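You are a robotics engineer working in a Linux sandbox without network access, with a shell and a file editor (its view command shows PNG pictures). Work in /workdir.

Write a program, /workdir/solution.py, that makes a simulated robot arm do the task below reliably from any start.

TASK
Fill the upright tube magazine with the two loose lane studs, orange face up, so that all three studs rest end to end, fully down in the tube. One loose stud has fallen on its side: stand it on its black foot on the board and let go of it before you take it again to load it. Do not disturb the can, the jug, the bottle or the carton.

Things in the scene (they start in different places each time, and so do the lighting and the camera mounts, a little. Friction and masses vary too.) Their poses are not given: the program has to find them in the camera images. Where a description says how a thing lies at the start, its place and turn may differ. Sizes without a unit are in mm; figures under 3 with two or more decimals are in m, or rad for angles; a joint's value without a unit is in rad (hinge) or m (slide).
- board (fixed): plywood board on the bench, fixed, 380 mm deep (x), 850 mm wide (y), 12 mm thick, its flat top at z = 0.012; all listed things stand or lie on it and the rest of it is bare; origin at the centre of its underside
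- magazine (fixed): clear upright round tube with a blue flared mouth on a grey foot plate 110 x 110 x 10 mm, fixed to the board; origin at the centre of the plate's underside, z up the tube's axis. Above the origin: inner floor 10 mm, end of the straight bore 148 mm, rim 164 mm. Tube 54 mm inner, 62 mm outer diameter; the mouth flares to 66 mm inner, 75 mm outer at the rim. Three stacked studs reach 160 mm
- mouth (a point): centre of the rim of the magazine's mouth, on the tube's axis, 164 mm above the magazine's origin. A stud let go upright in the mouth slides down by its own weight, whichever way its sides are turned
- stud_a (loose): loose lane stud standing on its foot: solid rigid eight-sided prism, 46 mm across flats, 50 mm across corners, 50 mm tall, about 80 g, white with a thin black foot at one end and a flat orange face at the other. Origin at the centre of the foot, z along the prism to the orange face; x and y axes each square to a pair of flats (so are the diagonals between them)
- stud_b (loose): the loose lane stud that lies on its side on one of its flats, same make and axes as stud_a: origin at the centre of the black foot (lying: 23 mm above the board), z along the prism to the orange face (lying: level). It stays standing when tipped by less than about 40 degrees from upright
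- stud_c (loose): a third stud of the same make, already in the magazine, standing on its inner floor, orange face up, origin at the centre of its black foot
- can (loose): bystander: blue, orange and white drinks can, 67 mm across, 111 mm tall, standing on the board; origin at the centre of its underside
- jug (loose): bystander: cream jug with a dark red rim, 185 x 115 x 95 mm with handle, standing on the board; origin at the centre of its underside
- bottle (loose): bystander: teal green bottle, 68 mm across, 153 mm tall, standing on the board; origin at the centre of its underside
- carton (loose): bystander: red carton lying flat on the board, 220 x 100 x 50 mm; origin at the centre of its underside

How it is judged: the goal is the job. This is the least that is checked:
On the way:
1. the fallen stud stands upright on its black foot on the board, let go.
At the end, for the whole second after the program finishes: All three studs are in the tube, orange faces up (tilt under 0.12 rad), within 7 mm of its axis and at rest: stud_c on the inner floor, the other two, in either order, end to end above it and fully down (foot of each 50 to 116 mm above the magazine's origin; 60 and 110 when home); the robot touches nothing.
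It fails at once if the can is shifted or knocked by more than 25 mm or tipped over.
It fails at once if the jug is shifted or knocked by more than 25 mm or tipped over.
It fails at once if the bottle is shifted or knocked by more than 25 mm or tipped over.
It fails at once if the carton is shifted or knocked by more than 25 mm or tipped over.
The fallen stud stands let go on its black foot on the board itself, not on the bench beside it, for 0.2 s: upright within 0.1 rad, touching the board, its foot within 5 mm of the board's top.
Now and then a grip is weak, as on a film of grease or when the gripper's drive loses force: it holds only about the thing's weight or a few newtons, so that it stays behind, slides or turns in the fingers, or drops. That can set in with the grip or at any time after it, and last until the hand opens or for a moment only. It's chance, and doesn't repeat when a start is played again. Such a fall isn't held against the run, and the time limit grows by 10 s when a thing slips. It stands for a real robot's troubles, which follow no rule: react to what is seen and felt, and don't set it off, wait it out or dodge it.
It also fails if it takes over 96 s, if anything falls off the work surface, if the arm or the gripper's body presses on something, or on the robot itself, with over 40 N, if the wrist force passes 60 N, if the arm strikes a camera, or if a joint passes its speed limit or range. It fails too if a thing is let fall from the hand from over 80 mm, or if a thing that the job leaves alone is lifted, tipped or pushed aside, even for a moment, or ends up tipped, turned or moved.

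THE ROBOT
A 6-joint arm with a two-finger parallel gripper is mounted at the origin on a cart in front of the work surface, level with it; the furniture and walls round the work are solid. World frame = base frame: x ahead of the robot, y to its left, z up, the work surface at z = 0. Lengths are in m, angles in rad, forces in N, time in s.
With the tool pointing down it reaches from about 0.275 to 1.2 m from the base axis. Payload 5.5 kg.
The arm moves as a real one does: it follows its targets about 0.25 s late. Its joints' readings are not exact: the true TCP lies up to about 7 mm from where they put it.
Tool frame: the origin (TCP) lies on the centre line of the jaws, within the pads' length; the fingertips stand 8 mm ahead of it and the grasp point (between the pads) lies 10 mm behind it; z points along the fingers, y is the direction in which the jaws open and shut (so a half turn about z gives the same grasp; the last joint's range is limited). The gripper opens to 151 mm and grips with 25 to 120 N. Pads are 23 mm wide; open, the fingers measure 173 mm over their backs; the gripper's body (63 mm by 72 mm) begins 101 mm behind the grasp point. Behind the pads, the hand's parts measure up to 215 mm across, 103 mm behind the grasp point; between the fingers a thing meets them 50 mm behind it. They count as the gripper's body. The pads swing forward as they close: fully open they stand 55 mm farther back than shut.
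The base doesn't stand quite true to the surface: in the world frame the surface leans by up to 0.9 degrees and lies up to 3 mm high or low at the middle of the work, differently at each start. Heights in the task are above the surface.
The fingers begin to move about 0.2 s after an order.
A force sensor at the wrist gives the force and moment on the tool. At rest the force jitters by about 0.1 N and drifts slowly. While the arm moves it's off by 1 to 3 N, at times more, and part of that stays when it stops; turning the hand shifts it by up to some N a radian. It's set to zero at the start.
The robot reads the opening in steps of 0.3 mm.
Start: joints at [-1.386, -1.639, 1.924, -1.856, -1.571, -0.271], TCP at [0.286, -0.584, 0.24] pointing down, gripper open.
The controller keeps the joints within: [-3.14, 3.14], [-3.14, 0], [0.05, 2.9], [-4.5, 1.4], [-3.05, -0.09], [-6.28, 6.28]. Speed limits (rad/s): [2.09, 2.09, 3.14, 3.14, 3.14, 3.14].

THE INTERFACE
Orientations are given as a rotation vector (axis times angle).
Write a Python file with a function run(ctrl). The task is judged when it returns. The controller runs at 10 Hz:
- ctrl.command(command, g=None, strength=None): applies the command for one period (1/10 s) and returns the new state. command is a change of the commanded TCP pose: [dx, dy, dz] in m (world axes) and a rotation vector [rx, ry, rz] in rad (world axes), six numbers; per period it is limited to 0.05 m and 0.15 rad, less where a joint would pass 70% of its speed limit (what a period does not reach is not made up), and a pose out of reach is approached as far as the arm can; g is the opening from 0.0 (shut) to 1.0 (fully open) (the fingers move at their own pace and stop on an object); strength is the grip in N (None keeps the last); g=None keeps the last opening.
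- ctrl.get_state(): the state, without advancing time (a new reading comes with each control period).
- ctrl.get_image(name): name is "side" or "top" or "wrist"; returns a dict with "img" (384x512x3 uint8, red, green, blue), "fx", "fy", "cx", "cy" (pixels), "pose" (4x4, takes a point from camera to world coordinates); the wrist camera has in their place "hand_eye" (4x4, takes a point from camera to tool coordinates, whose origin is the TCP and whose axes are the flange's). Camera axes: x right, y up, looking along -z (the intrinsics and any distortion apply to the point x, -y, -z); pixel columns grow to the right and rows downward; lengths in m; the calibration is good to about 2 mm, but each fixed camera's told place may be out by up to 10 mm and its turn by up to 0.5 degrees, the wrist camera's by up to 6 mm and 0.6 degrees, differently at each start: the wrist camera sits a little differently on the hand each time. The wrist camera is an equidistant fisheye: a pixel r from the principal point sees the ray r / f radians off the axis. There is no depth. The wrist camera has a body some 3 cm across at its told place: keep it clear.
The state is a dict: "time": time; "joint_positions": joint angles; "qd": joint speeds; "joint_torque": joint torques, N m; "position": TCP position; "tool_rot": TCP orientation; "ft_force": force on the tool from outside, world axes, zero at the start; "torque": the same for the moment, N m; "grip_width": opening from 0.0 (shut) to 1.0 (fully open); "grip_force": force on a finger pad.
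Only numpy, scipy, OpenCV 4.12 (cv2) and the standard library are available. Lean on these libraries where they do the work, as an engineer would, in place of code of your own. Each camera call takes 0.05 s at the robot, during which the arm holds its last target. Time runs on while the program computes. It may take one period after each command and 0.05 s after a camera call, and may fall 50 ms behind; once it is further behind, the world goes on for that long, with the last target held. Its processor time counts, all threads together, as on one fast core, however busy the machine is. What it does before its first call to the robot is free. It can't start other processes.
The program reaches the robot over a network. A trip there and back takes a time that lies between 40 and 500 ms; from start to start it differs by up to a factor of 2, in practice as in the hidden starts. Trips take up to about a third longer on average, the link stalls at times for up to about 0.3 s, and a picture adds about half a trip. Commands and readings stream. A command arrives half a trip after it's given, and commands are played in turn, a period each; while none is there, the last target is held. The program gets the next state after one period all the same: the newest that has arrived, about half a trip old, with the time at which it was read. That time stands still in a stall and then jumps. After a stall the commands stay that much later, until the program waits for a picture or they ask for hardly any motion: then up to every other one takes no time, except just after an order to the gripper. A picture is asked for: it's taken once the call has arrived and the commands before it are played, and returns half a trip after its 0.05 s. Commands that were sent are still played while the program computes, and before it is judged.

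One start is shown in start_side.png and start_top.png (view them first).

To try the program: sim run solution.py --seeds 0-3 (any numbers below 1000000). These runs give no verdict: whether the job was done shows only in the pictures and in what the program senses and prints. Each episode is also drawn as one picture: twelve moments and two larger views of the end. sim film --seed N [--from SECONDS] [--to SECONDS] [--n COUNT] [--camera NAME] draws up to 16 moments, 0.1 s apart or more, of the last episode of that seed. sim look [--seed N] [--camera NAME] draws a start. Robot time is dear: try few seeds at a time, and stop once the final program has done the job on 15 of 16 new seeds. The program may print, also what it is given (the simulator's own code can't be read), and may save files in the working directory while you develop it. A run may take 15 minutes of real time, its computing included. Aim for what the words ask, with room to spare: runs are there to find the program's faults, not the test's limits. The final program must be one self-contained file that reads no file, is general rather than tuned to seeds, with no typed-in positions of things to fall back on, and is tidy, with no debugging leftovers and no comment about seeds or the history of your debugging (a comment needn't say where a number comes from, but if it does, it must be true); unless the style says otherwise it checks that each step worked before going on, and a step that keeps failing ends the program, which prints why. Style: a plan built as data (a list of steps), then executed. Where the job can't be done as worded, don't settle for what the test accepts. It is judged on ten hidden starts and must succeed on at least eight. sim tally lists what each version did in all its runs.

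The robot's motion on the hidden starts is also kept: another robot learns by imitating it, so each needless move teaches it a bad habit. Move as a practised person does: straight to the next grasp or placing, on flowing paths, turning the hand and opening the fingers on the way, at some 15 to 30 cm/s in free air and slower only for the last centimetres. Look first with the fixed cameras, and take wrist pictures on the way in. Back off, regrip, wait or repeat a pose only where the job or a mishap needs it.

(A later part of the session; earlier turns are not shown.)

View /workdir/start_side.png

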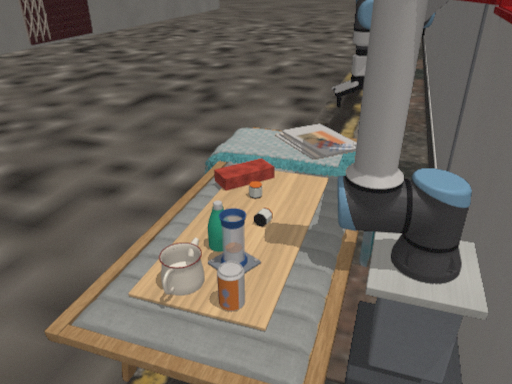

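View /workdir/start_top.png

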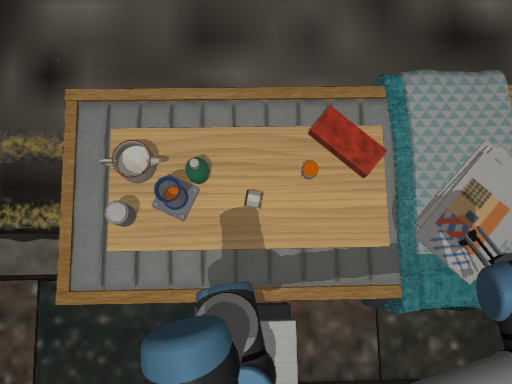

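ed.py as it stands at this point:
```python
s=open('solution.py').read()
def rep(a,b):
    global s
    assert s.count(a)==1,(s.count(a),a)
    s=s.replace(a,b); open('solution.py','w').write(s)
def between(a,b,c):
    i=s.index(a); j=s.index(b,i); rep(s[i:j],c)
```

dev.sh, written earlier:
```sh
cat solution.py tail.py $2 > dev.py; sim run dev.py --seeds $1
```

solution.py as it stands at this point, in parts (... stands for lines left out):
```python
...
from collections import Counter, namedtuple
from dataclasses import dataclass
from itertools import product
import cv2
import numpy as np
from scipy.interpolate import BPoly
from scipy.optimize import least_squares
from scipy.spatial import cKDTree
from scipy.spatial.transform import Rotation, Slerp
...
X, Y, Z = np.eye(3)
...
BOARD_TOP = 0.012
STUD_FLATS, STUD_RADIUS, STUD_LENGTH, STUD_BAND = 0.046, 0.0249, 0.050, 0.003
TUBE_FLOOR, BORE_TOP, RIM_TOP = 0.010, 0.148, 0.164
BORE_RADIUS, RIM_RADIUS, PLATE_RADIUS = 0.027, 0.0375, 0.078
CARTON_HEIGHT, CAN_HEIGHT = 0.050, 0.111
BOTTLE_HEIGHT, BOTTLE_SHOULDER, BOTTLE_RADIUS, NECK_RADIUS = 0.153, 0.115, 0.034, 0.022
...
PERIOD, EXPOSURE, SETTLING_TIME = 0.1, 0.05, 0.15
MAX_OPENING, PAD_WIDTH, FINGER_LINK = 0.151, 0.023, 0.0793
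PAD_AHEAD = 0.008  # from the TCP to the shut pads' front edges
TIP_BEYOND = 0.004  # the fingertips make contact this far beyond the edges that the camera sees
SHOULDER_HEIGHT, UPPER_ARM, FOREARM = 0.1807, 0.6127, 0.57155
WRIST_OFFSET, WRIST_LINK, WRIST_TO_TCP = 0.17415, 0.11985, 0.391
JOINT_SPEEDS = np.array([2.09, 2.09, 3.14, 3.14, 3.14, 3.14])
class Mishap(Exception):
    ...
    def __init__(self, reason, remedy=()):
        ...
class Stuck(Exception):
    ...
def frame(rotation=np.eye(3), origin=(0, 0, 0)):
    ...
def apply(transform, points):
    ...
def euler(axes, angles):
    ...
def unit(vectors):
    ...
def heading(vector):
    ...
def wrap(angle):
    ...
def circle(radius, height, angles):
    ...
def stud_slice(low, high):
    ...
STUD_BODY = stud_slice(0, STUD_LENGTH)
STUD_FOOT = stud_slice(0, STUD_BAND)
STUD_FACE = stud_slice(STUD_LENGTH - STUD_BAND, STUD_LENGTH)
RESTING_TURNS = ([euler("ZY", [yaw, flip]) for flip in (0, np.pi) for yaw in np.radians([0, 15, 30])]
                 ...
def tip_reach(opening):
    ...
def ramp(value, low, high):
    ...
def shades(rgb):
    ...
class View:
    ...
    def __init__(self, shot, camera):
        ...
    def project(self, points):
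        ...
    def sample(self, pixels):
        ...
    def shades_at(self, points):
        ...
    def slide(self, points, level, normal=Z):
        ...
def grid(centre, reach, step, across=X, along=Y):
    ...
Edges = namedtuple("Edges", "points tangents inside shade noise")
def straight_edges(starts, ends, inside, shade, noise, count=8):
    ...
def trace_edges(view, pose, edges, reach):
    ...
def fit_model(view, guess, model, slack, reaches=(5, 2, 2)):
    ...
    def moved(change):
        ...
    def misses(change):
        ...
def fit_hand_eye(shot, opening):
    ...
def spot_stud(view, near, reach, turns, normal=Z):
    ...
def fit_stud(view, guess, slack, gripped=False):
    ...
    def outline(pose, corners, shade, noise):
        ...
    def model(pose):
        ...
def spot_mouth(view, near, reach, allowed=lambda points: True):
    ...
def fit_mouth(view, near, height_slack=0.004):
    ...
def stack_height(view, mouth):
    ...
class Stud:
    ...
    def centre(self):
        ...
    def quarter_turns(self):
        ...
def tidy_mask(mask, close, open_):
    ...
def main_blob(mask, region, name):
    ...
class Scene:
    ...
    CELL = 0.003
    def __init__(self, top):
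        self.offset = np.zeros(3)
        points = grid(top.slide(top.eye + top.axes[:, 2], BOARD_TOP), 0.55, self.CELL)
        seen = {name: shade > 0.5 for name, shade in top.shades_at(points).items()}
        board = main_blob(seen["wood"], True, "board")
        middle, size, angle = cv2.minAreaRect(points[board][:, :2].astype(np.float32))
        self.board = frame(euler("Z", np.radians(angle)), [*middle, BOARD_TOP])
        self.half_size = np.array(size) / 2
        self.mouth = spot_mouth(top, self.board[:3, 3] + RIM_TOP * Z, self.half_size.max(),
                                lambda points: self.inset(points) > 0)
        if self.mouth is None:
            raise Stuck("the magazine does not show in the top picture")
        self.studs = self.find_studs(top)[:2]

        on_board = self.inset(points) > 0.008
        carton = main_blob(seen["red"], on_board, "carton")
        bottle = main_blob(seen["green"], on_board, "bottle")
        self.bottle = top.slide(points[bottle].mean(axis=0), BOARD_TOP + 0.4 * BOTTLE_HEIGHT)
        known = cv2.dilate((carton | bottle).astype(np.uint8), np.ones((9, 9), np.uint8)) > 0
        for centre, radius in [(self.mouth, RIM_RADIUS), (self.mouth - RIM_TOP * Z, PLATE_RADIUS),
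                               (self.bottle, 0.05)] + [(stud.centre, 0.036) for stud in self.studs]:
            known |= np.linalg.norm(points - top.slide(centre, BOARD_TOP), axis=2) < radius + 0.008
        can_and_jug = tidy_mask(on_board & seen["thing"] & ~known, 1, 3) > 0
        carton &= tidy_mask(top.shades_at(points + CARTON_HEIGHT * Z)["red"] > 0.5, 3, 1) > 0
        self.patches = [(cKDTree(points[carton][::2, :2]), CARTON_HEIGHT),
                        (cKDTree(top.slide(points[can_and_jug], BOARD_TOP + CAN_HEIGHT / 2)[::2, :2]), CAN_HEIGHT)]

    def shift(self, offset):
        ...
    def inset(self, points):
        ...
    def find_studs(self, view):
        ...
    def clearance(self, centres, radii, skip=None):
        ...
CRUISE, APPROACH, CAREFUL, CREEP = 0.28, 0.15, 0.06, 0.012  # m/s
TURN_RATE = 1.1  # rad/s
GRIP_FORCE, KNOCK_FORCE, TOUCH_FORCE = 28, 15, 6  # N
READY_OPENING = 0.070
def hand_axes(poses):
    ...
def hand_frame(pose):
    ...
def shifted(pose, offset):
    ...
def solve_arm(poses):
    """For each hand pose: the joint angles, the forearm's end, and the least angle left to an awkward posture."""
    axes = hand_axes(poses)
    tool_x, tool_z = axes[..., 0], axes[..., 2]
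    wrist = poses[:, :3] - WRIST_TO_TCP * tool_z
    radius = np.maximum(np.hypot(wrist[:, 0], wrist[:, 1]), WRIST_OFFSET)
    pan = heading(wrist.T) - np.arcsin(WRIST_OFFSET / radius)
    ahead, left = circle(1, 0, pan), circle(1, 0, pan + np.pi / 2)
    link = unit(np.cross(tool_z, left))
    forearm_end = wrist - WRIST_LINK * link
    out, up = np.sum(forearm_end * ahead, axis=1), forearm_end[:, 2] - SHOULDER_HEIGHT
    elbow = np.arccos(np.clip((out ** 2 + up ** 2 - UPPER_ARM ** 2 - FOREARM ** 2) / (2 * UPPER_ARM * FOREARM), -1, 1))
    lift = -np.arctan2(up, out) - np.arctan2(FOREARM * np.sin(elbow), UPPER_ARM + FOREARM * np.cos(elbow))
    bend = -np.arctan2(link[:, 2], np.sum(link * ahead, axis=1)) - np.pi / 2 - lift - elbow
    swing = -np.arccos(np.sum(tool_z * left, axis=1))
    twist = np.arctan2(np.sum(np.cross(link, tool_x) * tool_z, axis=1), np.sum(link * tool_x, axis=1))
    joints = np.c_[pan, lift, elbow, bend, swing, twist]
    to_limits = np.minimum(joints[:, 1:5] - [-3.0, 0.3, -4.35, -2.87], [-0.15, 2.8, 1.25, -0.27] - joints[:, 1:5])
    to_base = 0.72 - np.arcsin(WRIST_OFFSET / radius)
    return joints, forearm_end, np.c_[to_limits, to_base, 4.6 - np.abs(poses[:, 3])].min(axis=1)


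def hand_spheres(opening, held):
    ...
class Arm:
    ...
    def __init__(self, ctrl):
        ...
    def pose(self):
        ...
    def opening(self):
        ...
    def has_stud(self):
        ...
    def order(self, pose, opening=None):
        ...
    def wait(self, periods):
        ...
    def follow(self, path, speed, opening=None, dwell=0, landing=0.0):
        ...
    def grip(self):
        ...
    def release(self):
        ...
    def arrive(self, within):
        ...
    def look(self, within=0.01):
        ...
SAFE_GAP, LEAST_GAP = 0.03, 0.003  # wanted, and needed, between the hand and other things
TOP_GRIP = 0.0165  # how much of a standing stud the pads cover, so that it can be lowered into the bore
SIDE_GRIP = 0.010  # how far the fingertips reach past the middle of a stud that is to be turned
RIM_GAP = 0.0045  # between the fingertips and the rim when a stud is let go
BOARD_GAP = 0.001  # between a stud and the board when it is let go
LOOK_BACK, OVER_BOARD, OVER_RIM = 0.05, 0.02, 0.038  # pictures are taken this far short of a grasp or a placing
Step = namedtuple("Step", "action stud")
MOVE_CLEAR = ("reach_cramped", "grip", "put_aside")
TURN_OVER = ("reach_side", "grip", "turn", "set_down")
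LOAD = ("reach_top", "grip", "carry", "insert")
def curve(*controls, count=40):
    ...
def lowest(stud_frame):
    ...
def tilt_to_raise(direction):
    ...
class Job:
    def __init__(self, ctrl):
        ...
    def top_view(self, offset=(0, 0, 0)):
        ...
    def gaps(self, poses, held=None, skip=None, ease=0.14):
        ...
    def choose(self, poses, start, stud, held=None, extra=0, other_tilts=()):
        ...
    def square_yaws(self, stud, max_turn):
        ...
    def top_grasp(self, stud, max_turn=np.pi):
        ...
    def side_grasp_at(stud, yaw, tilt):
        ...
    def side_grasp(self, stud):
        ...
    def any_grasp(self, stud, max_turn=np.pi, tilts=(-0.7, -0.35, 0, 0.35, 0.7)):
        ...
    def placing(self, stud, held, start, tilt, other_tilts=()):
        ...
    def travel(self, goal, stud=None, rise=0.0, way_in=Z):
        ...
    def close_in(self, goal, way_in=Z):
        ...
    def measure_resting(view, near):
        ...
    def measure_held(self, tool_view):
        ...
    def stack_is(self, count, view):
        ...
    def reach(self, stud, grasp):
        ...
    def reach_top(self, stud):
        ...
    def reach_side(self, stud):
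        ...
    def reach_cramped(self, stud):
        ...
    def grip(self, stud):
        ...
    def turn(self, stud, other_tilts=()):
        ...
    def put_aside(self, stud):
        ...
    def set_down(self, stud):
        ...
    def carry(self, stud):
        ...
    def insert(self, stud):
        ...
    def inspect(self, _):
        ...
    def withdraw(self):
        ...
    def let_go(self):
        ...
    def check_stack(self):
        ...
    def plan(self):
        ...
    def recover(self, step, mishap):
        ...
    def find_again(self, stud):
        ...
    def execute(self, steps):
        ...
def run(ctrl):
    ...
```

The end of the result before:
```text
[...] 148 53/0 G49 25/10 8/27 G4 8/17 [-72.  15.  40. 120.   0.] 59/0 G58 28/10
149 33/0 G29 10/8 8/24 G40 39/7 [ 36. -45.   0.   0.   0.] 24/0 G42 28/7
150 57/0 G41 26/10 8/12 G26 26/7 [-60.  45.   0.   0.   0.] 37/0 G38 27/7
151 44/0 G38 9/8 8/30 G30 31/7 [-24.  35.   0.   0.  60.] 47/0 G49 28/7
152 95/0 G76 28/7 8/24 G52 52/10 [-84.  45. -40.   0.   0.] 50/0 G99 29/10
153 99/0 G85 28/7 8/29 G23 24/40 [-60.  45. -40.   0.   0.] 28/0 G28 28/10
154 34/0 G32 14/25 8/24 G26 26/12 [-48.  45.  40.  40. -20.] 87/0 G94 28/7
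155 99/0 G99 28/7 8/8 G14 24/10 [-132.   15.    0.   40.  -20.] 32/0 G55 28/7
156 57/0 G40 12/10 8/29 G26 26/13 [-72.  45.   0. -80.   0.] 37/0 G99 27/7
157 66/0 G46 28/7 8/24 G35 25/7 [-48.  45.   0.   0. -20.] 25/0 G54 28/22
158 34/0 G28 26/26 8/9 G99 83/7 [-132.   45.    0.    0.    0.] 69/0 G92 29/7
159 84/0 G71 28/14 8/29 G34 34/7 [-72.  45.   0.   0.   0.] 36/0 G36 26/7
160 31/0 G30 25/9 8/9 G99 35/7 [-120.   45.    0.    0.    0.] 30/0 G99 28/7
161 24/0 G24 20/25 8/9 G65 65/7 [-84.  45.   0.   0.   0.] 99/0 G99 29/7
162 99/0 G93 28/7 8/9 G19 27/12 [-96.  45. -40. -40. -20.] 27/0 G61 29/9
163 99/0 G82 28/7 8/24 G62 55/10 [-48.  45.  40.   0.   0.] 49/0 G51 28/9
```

```bash
cd /workdir; python3 - <<'E'
from ed import *
rep('[-0.15, 2.8, 1.25','[-0.15, 2.85, 1.25')
rep('''        carton &= tidy_mask(top.shades_at(points + CARTON_HEIGHT * Z)["red"] > 0.5, 3, 1) > 0
        self.patches = [(cKDTree(points[carton][::2, :2])''','''        carton &= top.shades_at(points + CARTON_HEIGHT * Z)["red"] > 0.5
        footprint = carton.astype(np.uint8)
        cv2.fillConvexPoly(footprint, cv2.convexHull(cv2.findNonZero(footprint)), 1)
        self.patches = [(cKDTree(points[footprint > 0][::2, :2])''')
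E
for s in 105 123 124 125 129 148; do bash dev.sh $s | cut -c1-150 | grep -v -E "^1 run|d/r"; done; sim tally | tail -2
```

```text
seed 105: ran (25.67 s, 0.43 s of it while the program computed)
  peaks (forces smoothed over 0.04 s; joint_speed as a share of its limit): {'wrist_N': 9.87, 'joint_speed': 0.49}
  printed:
      3.6 reach_top [ 593.5 -132.4  102.1  -75.     0. ] F[ 2.3 -1.6 -0.5] stud [ 587.7 -148.7   41.2] ground 16.1 [[1.0, 0.97]]
      5.1 grip      [ 587.7 -148.7   58.3  -81.7    0. ] F[-1.8  1.3  9.1] w 44.7 f 30 []
      6.9 carry     [613.7 120.6 262.5 -81.7   0. ] F[-1.8  1.2  9.5] fmin 29 []
       stack 115
      9.5 insert    [612.8 124.6 190.1 -81.7   0. ] F[-0.1  2.4  0.5] held [-1.3  0.5 19.4] tilt -0.7 mouth [612.4 125.  178.8] [[1.0, 0.33], [1.0, 0.
     11.7 reach_side[579.8  -7.9  85.3 -36.   25. ] F[-1.9  1.9  0. ] stud [560.    5.5  39.6] ground 16.4 [[1.0, 0.97]]
     13.2 grip      [559.5   5.9  38.3 -37.3  25. ] F[-0.4 -0.7  9.2] w 45.0 f 29 []
     15.2 turn      [519.5 -34.1  61.  -57.3 -65. ] F[-0.6 -0.7 10. ] fmin 29 []
     16.7 set_down  [519.5 -34.1  44.2 -57.3 -65.2] F[-0.5  0.6 -2.3] held [-0.8  0.6  1.6] tilt -65.5 [[0.98, 0.9], [0.98, 0.9]]
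     18.6 reach_top [519.7 -35.7  61.6 -57.3   0. ] F[-0.1  1.  -1.7] stud [516.8 -35.3  41. ] ground 16.0 [[1.0, 0.96]]
     19.6 grip      [516.8 -35.3  58.1 -58.3   0. ] F[-0.   0.   4.6] w 44.7 f 30 []
     21.1 carry     [612.4 125.  259.  -58.3   0. ] F[0.  0.1 4.8] fmin 29 []
       stack 155
     23.7 insert    [612.1 124.7 190.7 -58.3   0. ] F[ 1.   2.  -0.5] held [ 0.2  0.2 17.5] tilt 0.4 mouth [611.9 124.6 178.6] [[1.0, 0.52], [1.0, 0.5
    Done: three studs are seen fully down in the magazine.
seed 105 drawn, picture: /workdir/pics/film_39_105.png
seed 123: ran (38.98 s, 1.19 s of it while the program computed)
  peaks (forces smoothed over 0.04 s; joint_speed as a share of its limit): {'wrist_N': 10.98, 'joint_speed': 0.49}
  printed:
      3.6 reach_top [ 509.2 -100.   102.1  -45.     0. ] F[ 1.  -2.7 -0.5] stud [ 504.  -111.3   38.9] ground 13.7 [[1.0, 0.84]]
      5.2 grip      [ 504.  -111.3   56.   -53.9    0. ] F[-3.1  1.4 10.4] w 45.0 f 30 []
      7.0 carry     [527.6 177.2 260.2 -53.9   0. ] F[-2.6  1.2 10.1] fmin 29 []
       stack 107
      9.7 insert    [527.8 178.6 191.6 -53.9   0. ] F[ 0.8  0.4 -2.1] held [ 0.9 -0.  16.5] tilt 0.7 mouth [527.9 178.8 180.5] [[1.0, 0.52], [1.0, 0.5
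      9.7 reach_side[527.8 178.6 191.6 -53.9   0. ] F[-0.  -0.  -0.3] stud [ 563.9 -289.2   38.9] ground 13.7 []
    9.7 s, reach_side: there is no room for the hand round the stud
     12.3 reach_cramped[ 554.  -258.5   79.2  -72.   -40.1] F[ 0.8  0.9 -2.2] stud [ 564.4 -292.    36.1] ground 11.6 [[1.0, 0.71]]
     13.9 grip      [ 564.4 -292.    38.1  -74.5  -40.1] F[-0.8  0.9  3.7] w 45.0 f 29 []
     14.8 turn      [ 522.1 -207.3   56.7  -74.5  -40.1] F[ 0.8 -2.2 -1.7] fmin 0 []
     14.8 put_aside [ 522.1 -207.3   56.7  -74.5  -40.1] F[ 0.8 -2.2 -1.7]  []
    14.8 s, put_aside: the stud slipped out of the fingers
     16.0 reach_side[ 522.1 -207.3   56.7  -74.5  -40.1] F[-0.  -0.3 -0.4] stud [ 561.2 -292.3   36.1] ground 11.6 []
    16.0 s, reach_side: there is no room for the hand round the stud
     17.8 reach_cramped[ 548.6 -262.7   76.3  -66.8  -40.1] F[-1.3  0.8 -1.5] stud [ 561.  -292.4   35.1] ground 10.6 [[0.97, 0.64]]
     19.3 grip      [ 561.  -292.4   37.1  -66.4  -40.1] F[-0.8  0.8  4.2] w 45.3 f 29 []
     20.1 turn      [ 521.  -212.4   57.1  -66.4  -40.1] F[-0.9  0.9  4.4] fmin 29 []
     22.8 put_aside [ 521.  -212.4   37.1  -66.4  -40.1] F[-1.2  0.8  6. ]  []
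     25.1 reach_side[ 521.4 -213.4   36.2  -66.4   45. ] F[-0.3  1.5 -1.4] stud [ 517.1 -208.3   38.4] ground 14.6 [[1.0, 0.88]]
     26.1 grip      [ 516.6 -207.4   37.4  -65.5   45. ] F[ 0.8 -1.6  3.8] w 45.3 f 29 []
     28.1 turn      [ 516.6 -207.4   59.3  -65.5  -45. ] F[ 1.1 -1.2  3.4] fmin 29 []
     29.6 set_down  [ 516.6 -207.4   40.7  -65.5  -43.8] F[-0.2 -0.  -2.8] held [-0.4  0.3 -1.1] tilt -44.5 [[1.0, 0.83], [1.0, 0.92]]
     31.2 reach_top [ 515.9 -207.    59.8  -66.     0. ] F[ 0.7 -1.6 -0.6] stud [ 514.  -204.5   40. ] ground 14.9 [[1.0, 0.93]]
     32.2 grip      [ 514.  -204.5   57.1  -65.5    0. ] F[ 0.1 -0.3  3.7] w 44.7 f 30 []
     34.4 carry     [527.9 178.8 260.7 -65.5   0. ] F[ 0.2 -0.3  3.8] fmin 30 []
       stack 160
     37.0 insert    [528.3 178.3 192.5 -65.5   0. ] F[ 0.6 -1.  -1.6] held [ 0.  -0.  17.9] tilt 0.4 mouth [528.1 178.9 180.6] [[0.96, 0.4], [0.96, 0.
    Done: three studs are seen fully down in the magazine.
seed 123 drawn, picture: /workdir/pics/film_40_123.png
seed 124: stopped at 15.50 s: the arm or the gripper's body pressed on something with over 40 N (arm wrist1 on board_c0) (15.5 s, 0.37 s of it while t
  peaks (forces smoothed over 0.04 s; joint_speed as a share of its limit): {'wrist_N': 10.89, 'joint_speed': 0.52}
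  printed:
      3.9 reach_top [571.   25.7 112.1  15.    0. ] F[ 0.4  3.5 -0.2] stud [558.9  26.   36.7] ground 11.5 [[1.0, 0.97]]
      5.5 grip      [558.9  26.   53.8  10.2   0. ] F[-4.2  0.9 10.7] w 45.0 f 30 []
      7.0 carry     [604.4 163.  258.   10.2   0. ] F[ 0.8  0.2 -3.3] fmin 5 []
       stack 112
      9.4 insert    [603.8 165.3 188.3  10.2   0. ] F[-0.9  0.9 -1.4] held [ 0.3  0.2 19.5] tilt 0.4 mouth [603.6 164.9 176.1] [[1.0, 0.52], [1.0, 0.5
     11.7 reach_side[ 625.4 -217.9   83.6  -72.    15. ] F[1.7 2.6 0.1] stud [ 619.5 -206.    32. ] ground 8.7 [[0.98, 0.99]]
     13.4 grip      [ 619.4 -205.6   30.6  -75.2   15. ] F[-2.4  0.6  8.9] w 45.0 f 29 []
     15.4 turn      [ 579.4 -245.6   53.6  -75.2  -75. ] F[1.4 1.3 1.2] fmin 5 []
     15.5 set_down  [ 579.4 -245.6   53.6  -75.2  -75. ] F[-0.9  0.3 -0.4]  []
seed 124 drawn, picture: /workdir/pics/film_41_124.png
seed 125: ran (31.91 s, 0.82 s of it while the program computed)
  peaks (forces smoothed over 0.04 s; joint_speed as a share of its limit): {'wrist_N': 14.21, 'joint_speed': 0.47}
  printed:
      3.2 reach_top [ 521.7 -182.7  102.1 -105.     0. ] F[-1.3  1.9  1.2] stud [ 529.6 -181.4   37.1] ground 11.7 [[0.98, 0.99]]
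      4.8 grip      [ 529.6 -181.4   54.1 -109.1    0. ] F[-3.1  2.  11.4] w 45.0 f 30 []
      6.9 carry     [ 648.7   59.5  258.5 -109.1    0. ] F[-3.8  2.3 12.5] fmin 29 []
       stack 111
      9.6 insert    [ 648.8   60.6  187.9 -109.1    0. ] F[-1.   0.6 -2.4] held [-0.   0.  18.6] tilt 0.0 mouth [648.8  60.3 177.6] [[1.0, 0.52], [1.0
     11.9 reach_side[ 402.4 -125.8   81.1 -156.    25. ] F[-3.2 -0.9  1.1] stud [ 424.2 -115.7   33.7] ground 10.5 [[1.0, 0.99]]
     13.6 grip      [ 424.8 -115.4   32.4 -157.4   25. ] F[-3.2  1.2  7.9] w 45.0 f 29 []
     15.7 turn      [ 424.8 -155.4   55.1 -197.4  -65. ] F[-3.4  1.2  8.4] fmin 29 []
     17.2 set_down  [ 424.8 -155.4   37.6 -197.4  -65.8] F[ 0.2 -0.2 -2.1] held [-0.5  0.7  0.4] tilt -66.2 [[0.96, 0.44], [0.98, 0.44]]
     19.4 reach_top [ 424.7 -154.7   55.9 -197.5    0. ] F[ 0.2 -1.9 -0.7] stud [ 430.1 -157.8   35.8] ground 10.6 [[1.0, 1.0]]
     20.4 grip      [ 430.1 -157.8   52.9 -197.6    0. ] F[-2.3  1.3  7.2] w 45.0 f 30 []
     21.2 carry     [ 469.3 -118.8  169.3 -197.6    0. ] F[-0.4 -0.   3.3] fmin 0 []
    21.2 s, carry: the stud slipped out of the fingers
     23.9 reach_top [ 430.9 -156.1  103.  -197.2    0. ] F[-1.2  0.1 -0.7] stud [ 431.2 -156.3   35.3] ground 10.1 [[1.0, 0.95]]
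     25.4 grip      [ 431.2 -156.3   52.4 -197.9    0. ] F[-3.8  2.2 11.7] w 45.0 f 30 []
     27.4 carry     [ 648.8   60.3  258.  -197.9    0. ] F[-4.5  2.7 13.2] fmin 29 []
       stack 160
     29.9 insert    [ 650.1   58.1  188.8 -197.9    0. ] F[ 1.4  0.6 -2.4] held [-0.   0.2 17.9] tilt -0.6 mouth [650.1  58.5 177.7] [[0.98, 0.02], [0
    Done: three studs are seen fully down in the magazine.
seed 125 drawn, picture: /workdir/pics/film_42_125.png
seed 129: ran (28.58 s, 0.43 s of it while the program computed)
  peaks (forces smoothed over 0.04 s; joint_speed as a share of its limit): {'wrist_N': 12.1, 'joint_speed': 0.54}
  printed:
      3.8 reach_top [556.1 -19.8 102.1 -15.    0. ] F[-2.7 -1.1  1.3] stud [561.7 -19.3  40.2] ground 14.8 [[1.0, 0.95]]
      5.3 grip      [561.7 -19.3  57.3 -19.9   0. ] F[-3.   1.3 10.4] w 44.7 f 30 []
      7.0 carry     [475.8 200.9 261.6 -19.9   0. ] F[-3.6  1.6 11.3] fmin 29 []
       stack 110
      9.6 insert    [475.5 200.9 191.6 -19.9   0. ] F[ 0.9  0.3 -1.3] held [-0.6  0.4 19.5] tilt -0.5 mouth [475.2 200.3 178.5] [[1.0, 0.1], [1.0, 0.0
     12.6 reach_side[ 514.1 -331.9   87.1  -72.    15. ] F[ 0.7 -3.  -1. ] stud [ 508.5 -318.8   36.2] ground 13.1 [[1.0, 0.96]]
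     14.2 grip      [ 508.4 -318.5   34.8  -67.7   15. ] F[-1.9  0.6  9.6] w 45.0 f 29 []
     16.8 turn      [ 468.4 -318.5   57.8   12.3  -75. ] F[-2.2  0.6 10.3] fmin 29 []
     18.3 set_down  [ 468.4 -318.5   40.2   12.3  -74.5] F[ 1.   0.6 -1.1] held [-0.5  0.5  1. ] tilt -75.1 [[0.98, 0.81], [0.98, 0.81]]
     20.4 reach_top [ 469.5 -318.8   58.4   12.4    0. ] F[1.6 0.7 0.7] stud [ 462.1 -319.7   36.3] ground 11.1 [[1.0, 0.97]]
     21.5 grip      [ 462.1 -319.7   53.3   13.8    0. ] F[0.4 1.  5.7] w 45.0 f 30 []
     24.0 carry     [475.2 200.3 258.8  13.8   0. ] F[0.4 1.  6. ] fmin 29 []
       stack 157
     26.6 insert    [475.4 199.4 191.3  13.8   0. ] F[ 1.4  2.  -1.5] held [-1.3  0.2 18.8] tilt -1.6 mouth [475.4 198.8 178.4] [[1.0, 0.19], [1.0, 0.
    Done: three studs are seen fully down in the magazine.
seed 129 drawn, picture: /workdir/pics/film_43_129.png
seed 148: ran (28.57 s, 0.38 s of it while the program computed)
  peaks (forces smoothed over 0.04 s; joint_speed as a share of its limit): {'wrist_N': 16.22, 'joint_speed': 0.54}
  printed:
      3.5 reach_top [ 557.9 -111.9  102.1  -60.     0. ] F[-1.7 -2.6 -0.7] stud [ 559.5 -107.5   37.8] ground 12.7 [[1.0, 0.99]]
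      5.1 grip      [ 559.5 -107.5   54.9  -62.5    0. ] F[-3.1  0.5 10.2] w 45.0 f 30 []
      6.9 carry     [627.  141.5 259.1 -62.5   0. ] F[-3.7  0.7 11.3] fmin 29 []
       stack 112
      9.8 insert    [628.5 144.  192.4 -62.5   0. ] F[0.9 0.2 1. ] held [-0.2  0.  17.7] tilt -0.5 mouth [628.4 144.1 180.7] [[1.0, 0.52], [1.0, 0.52]
     12.6 reach_side[ 534.4 -335.8   84.8  -72.    15. ] F[-3.6 -0.5  0.4] stud [ 531.6 -323.8   33. ] ground 9.9 [[1.0, 1.0]]
     14.2 grip      [ 531.4 -323.4   31.7  -66.8   15. ] F[-3.1  1.  14.8] w 45.0 f 30 []
     16.8 turn      [ 491.4 -323.4   54.7   13.2  -75. ] F[-3.6  1.3 16.5] fmin 29 []
     18.4 set_down  [ 491.4 -323.4   37.1   13.2  -74.5] F[ 0.  -0.4 -1.1] held [-0.9  0.6  0.9] tilt -75.4 [[0.98, 0.65], [0.96, 0.62]]
     20.6 reach_top [ 492.1 -323.9   55.3   13.3    0. ] F[ 1.2 -1.7  1.6] stud [ 487.9 -324.6   34.6] ground 9.3 [[1.0, 0.99]]
     21.6 grip      [ 487.9 -324.6   51.7   13.7    0. ] F[0.7 0.2 5. ] w 45.0 f 30 []
     24.0 carry     [628.4 144.1 261.1  13.7   0. ] F[0.8 0.3 5.2] fmin 29 []
       stack 153
     26.6 insert    [627.9 142.8 192.4  13.7   0. ] F[-0.1 -1.6 -0.4] held [ 0.8 -0.  16.3] tilt 1.0 mouth [627.9 142.5 180.1] [[1.0, 0.5], [1.0, 0.5]
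    Done: three studs are seen fully down in the magazine.
seed 148 drawn, picture: /workdir/pics/film_44_148.png
version 14, dev.py: 6 runs, on seeds 105,123-125,129,148; peak wrist force 16 N, highest fall 46 mm, largest shift of a thing to be left alone 0 mm
The program as it stands hasn't run.
```

View /workdir/pics/film_41_124.png

View /workdir/pics/film_43_129.png

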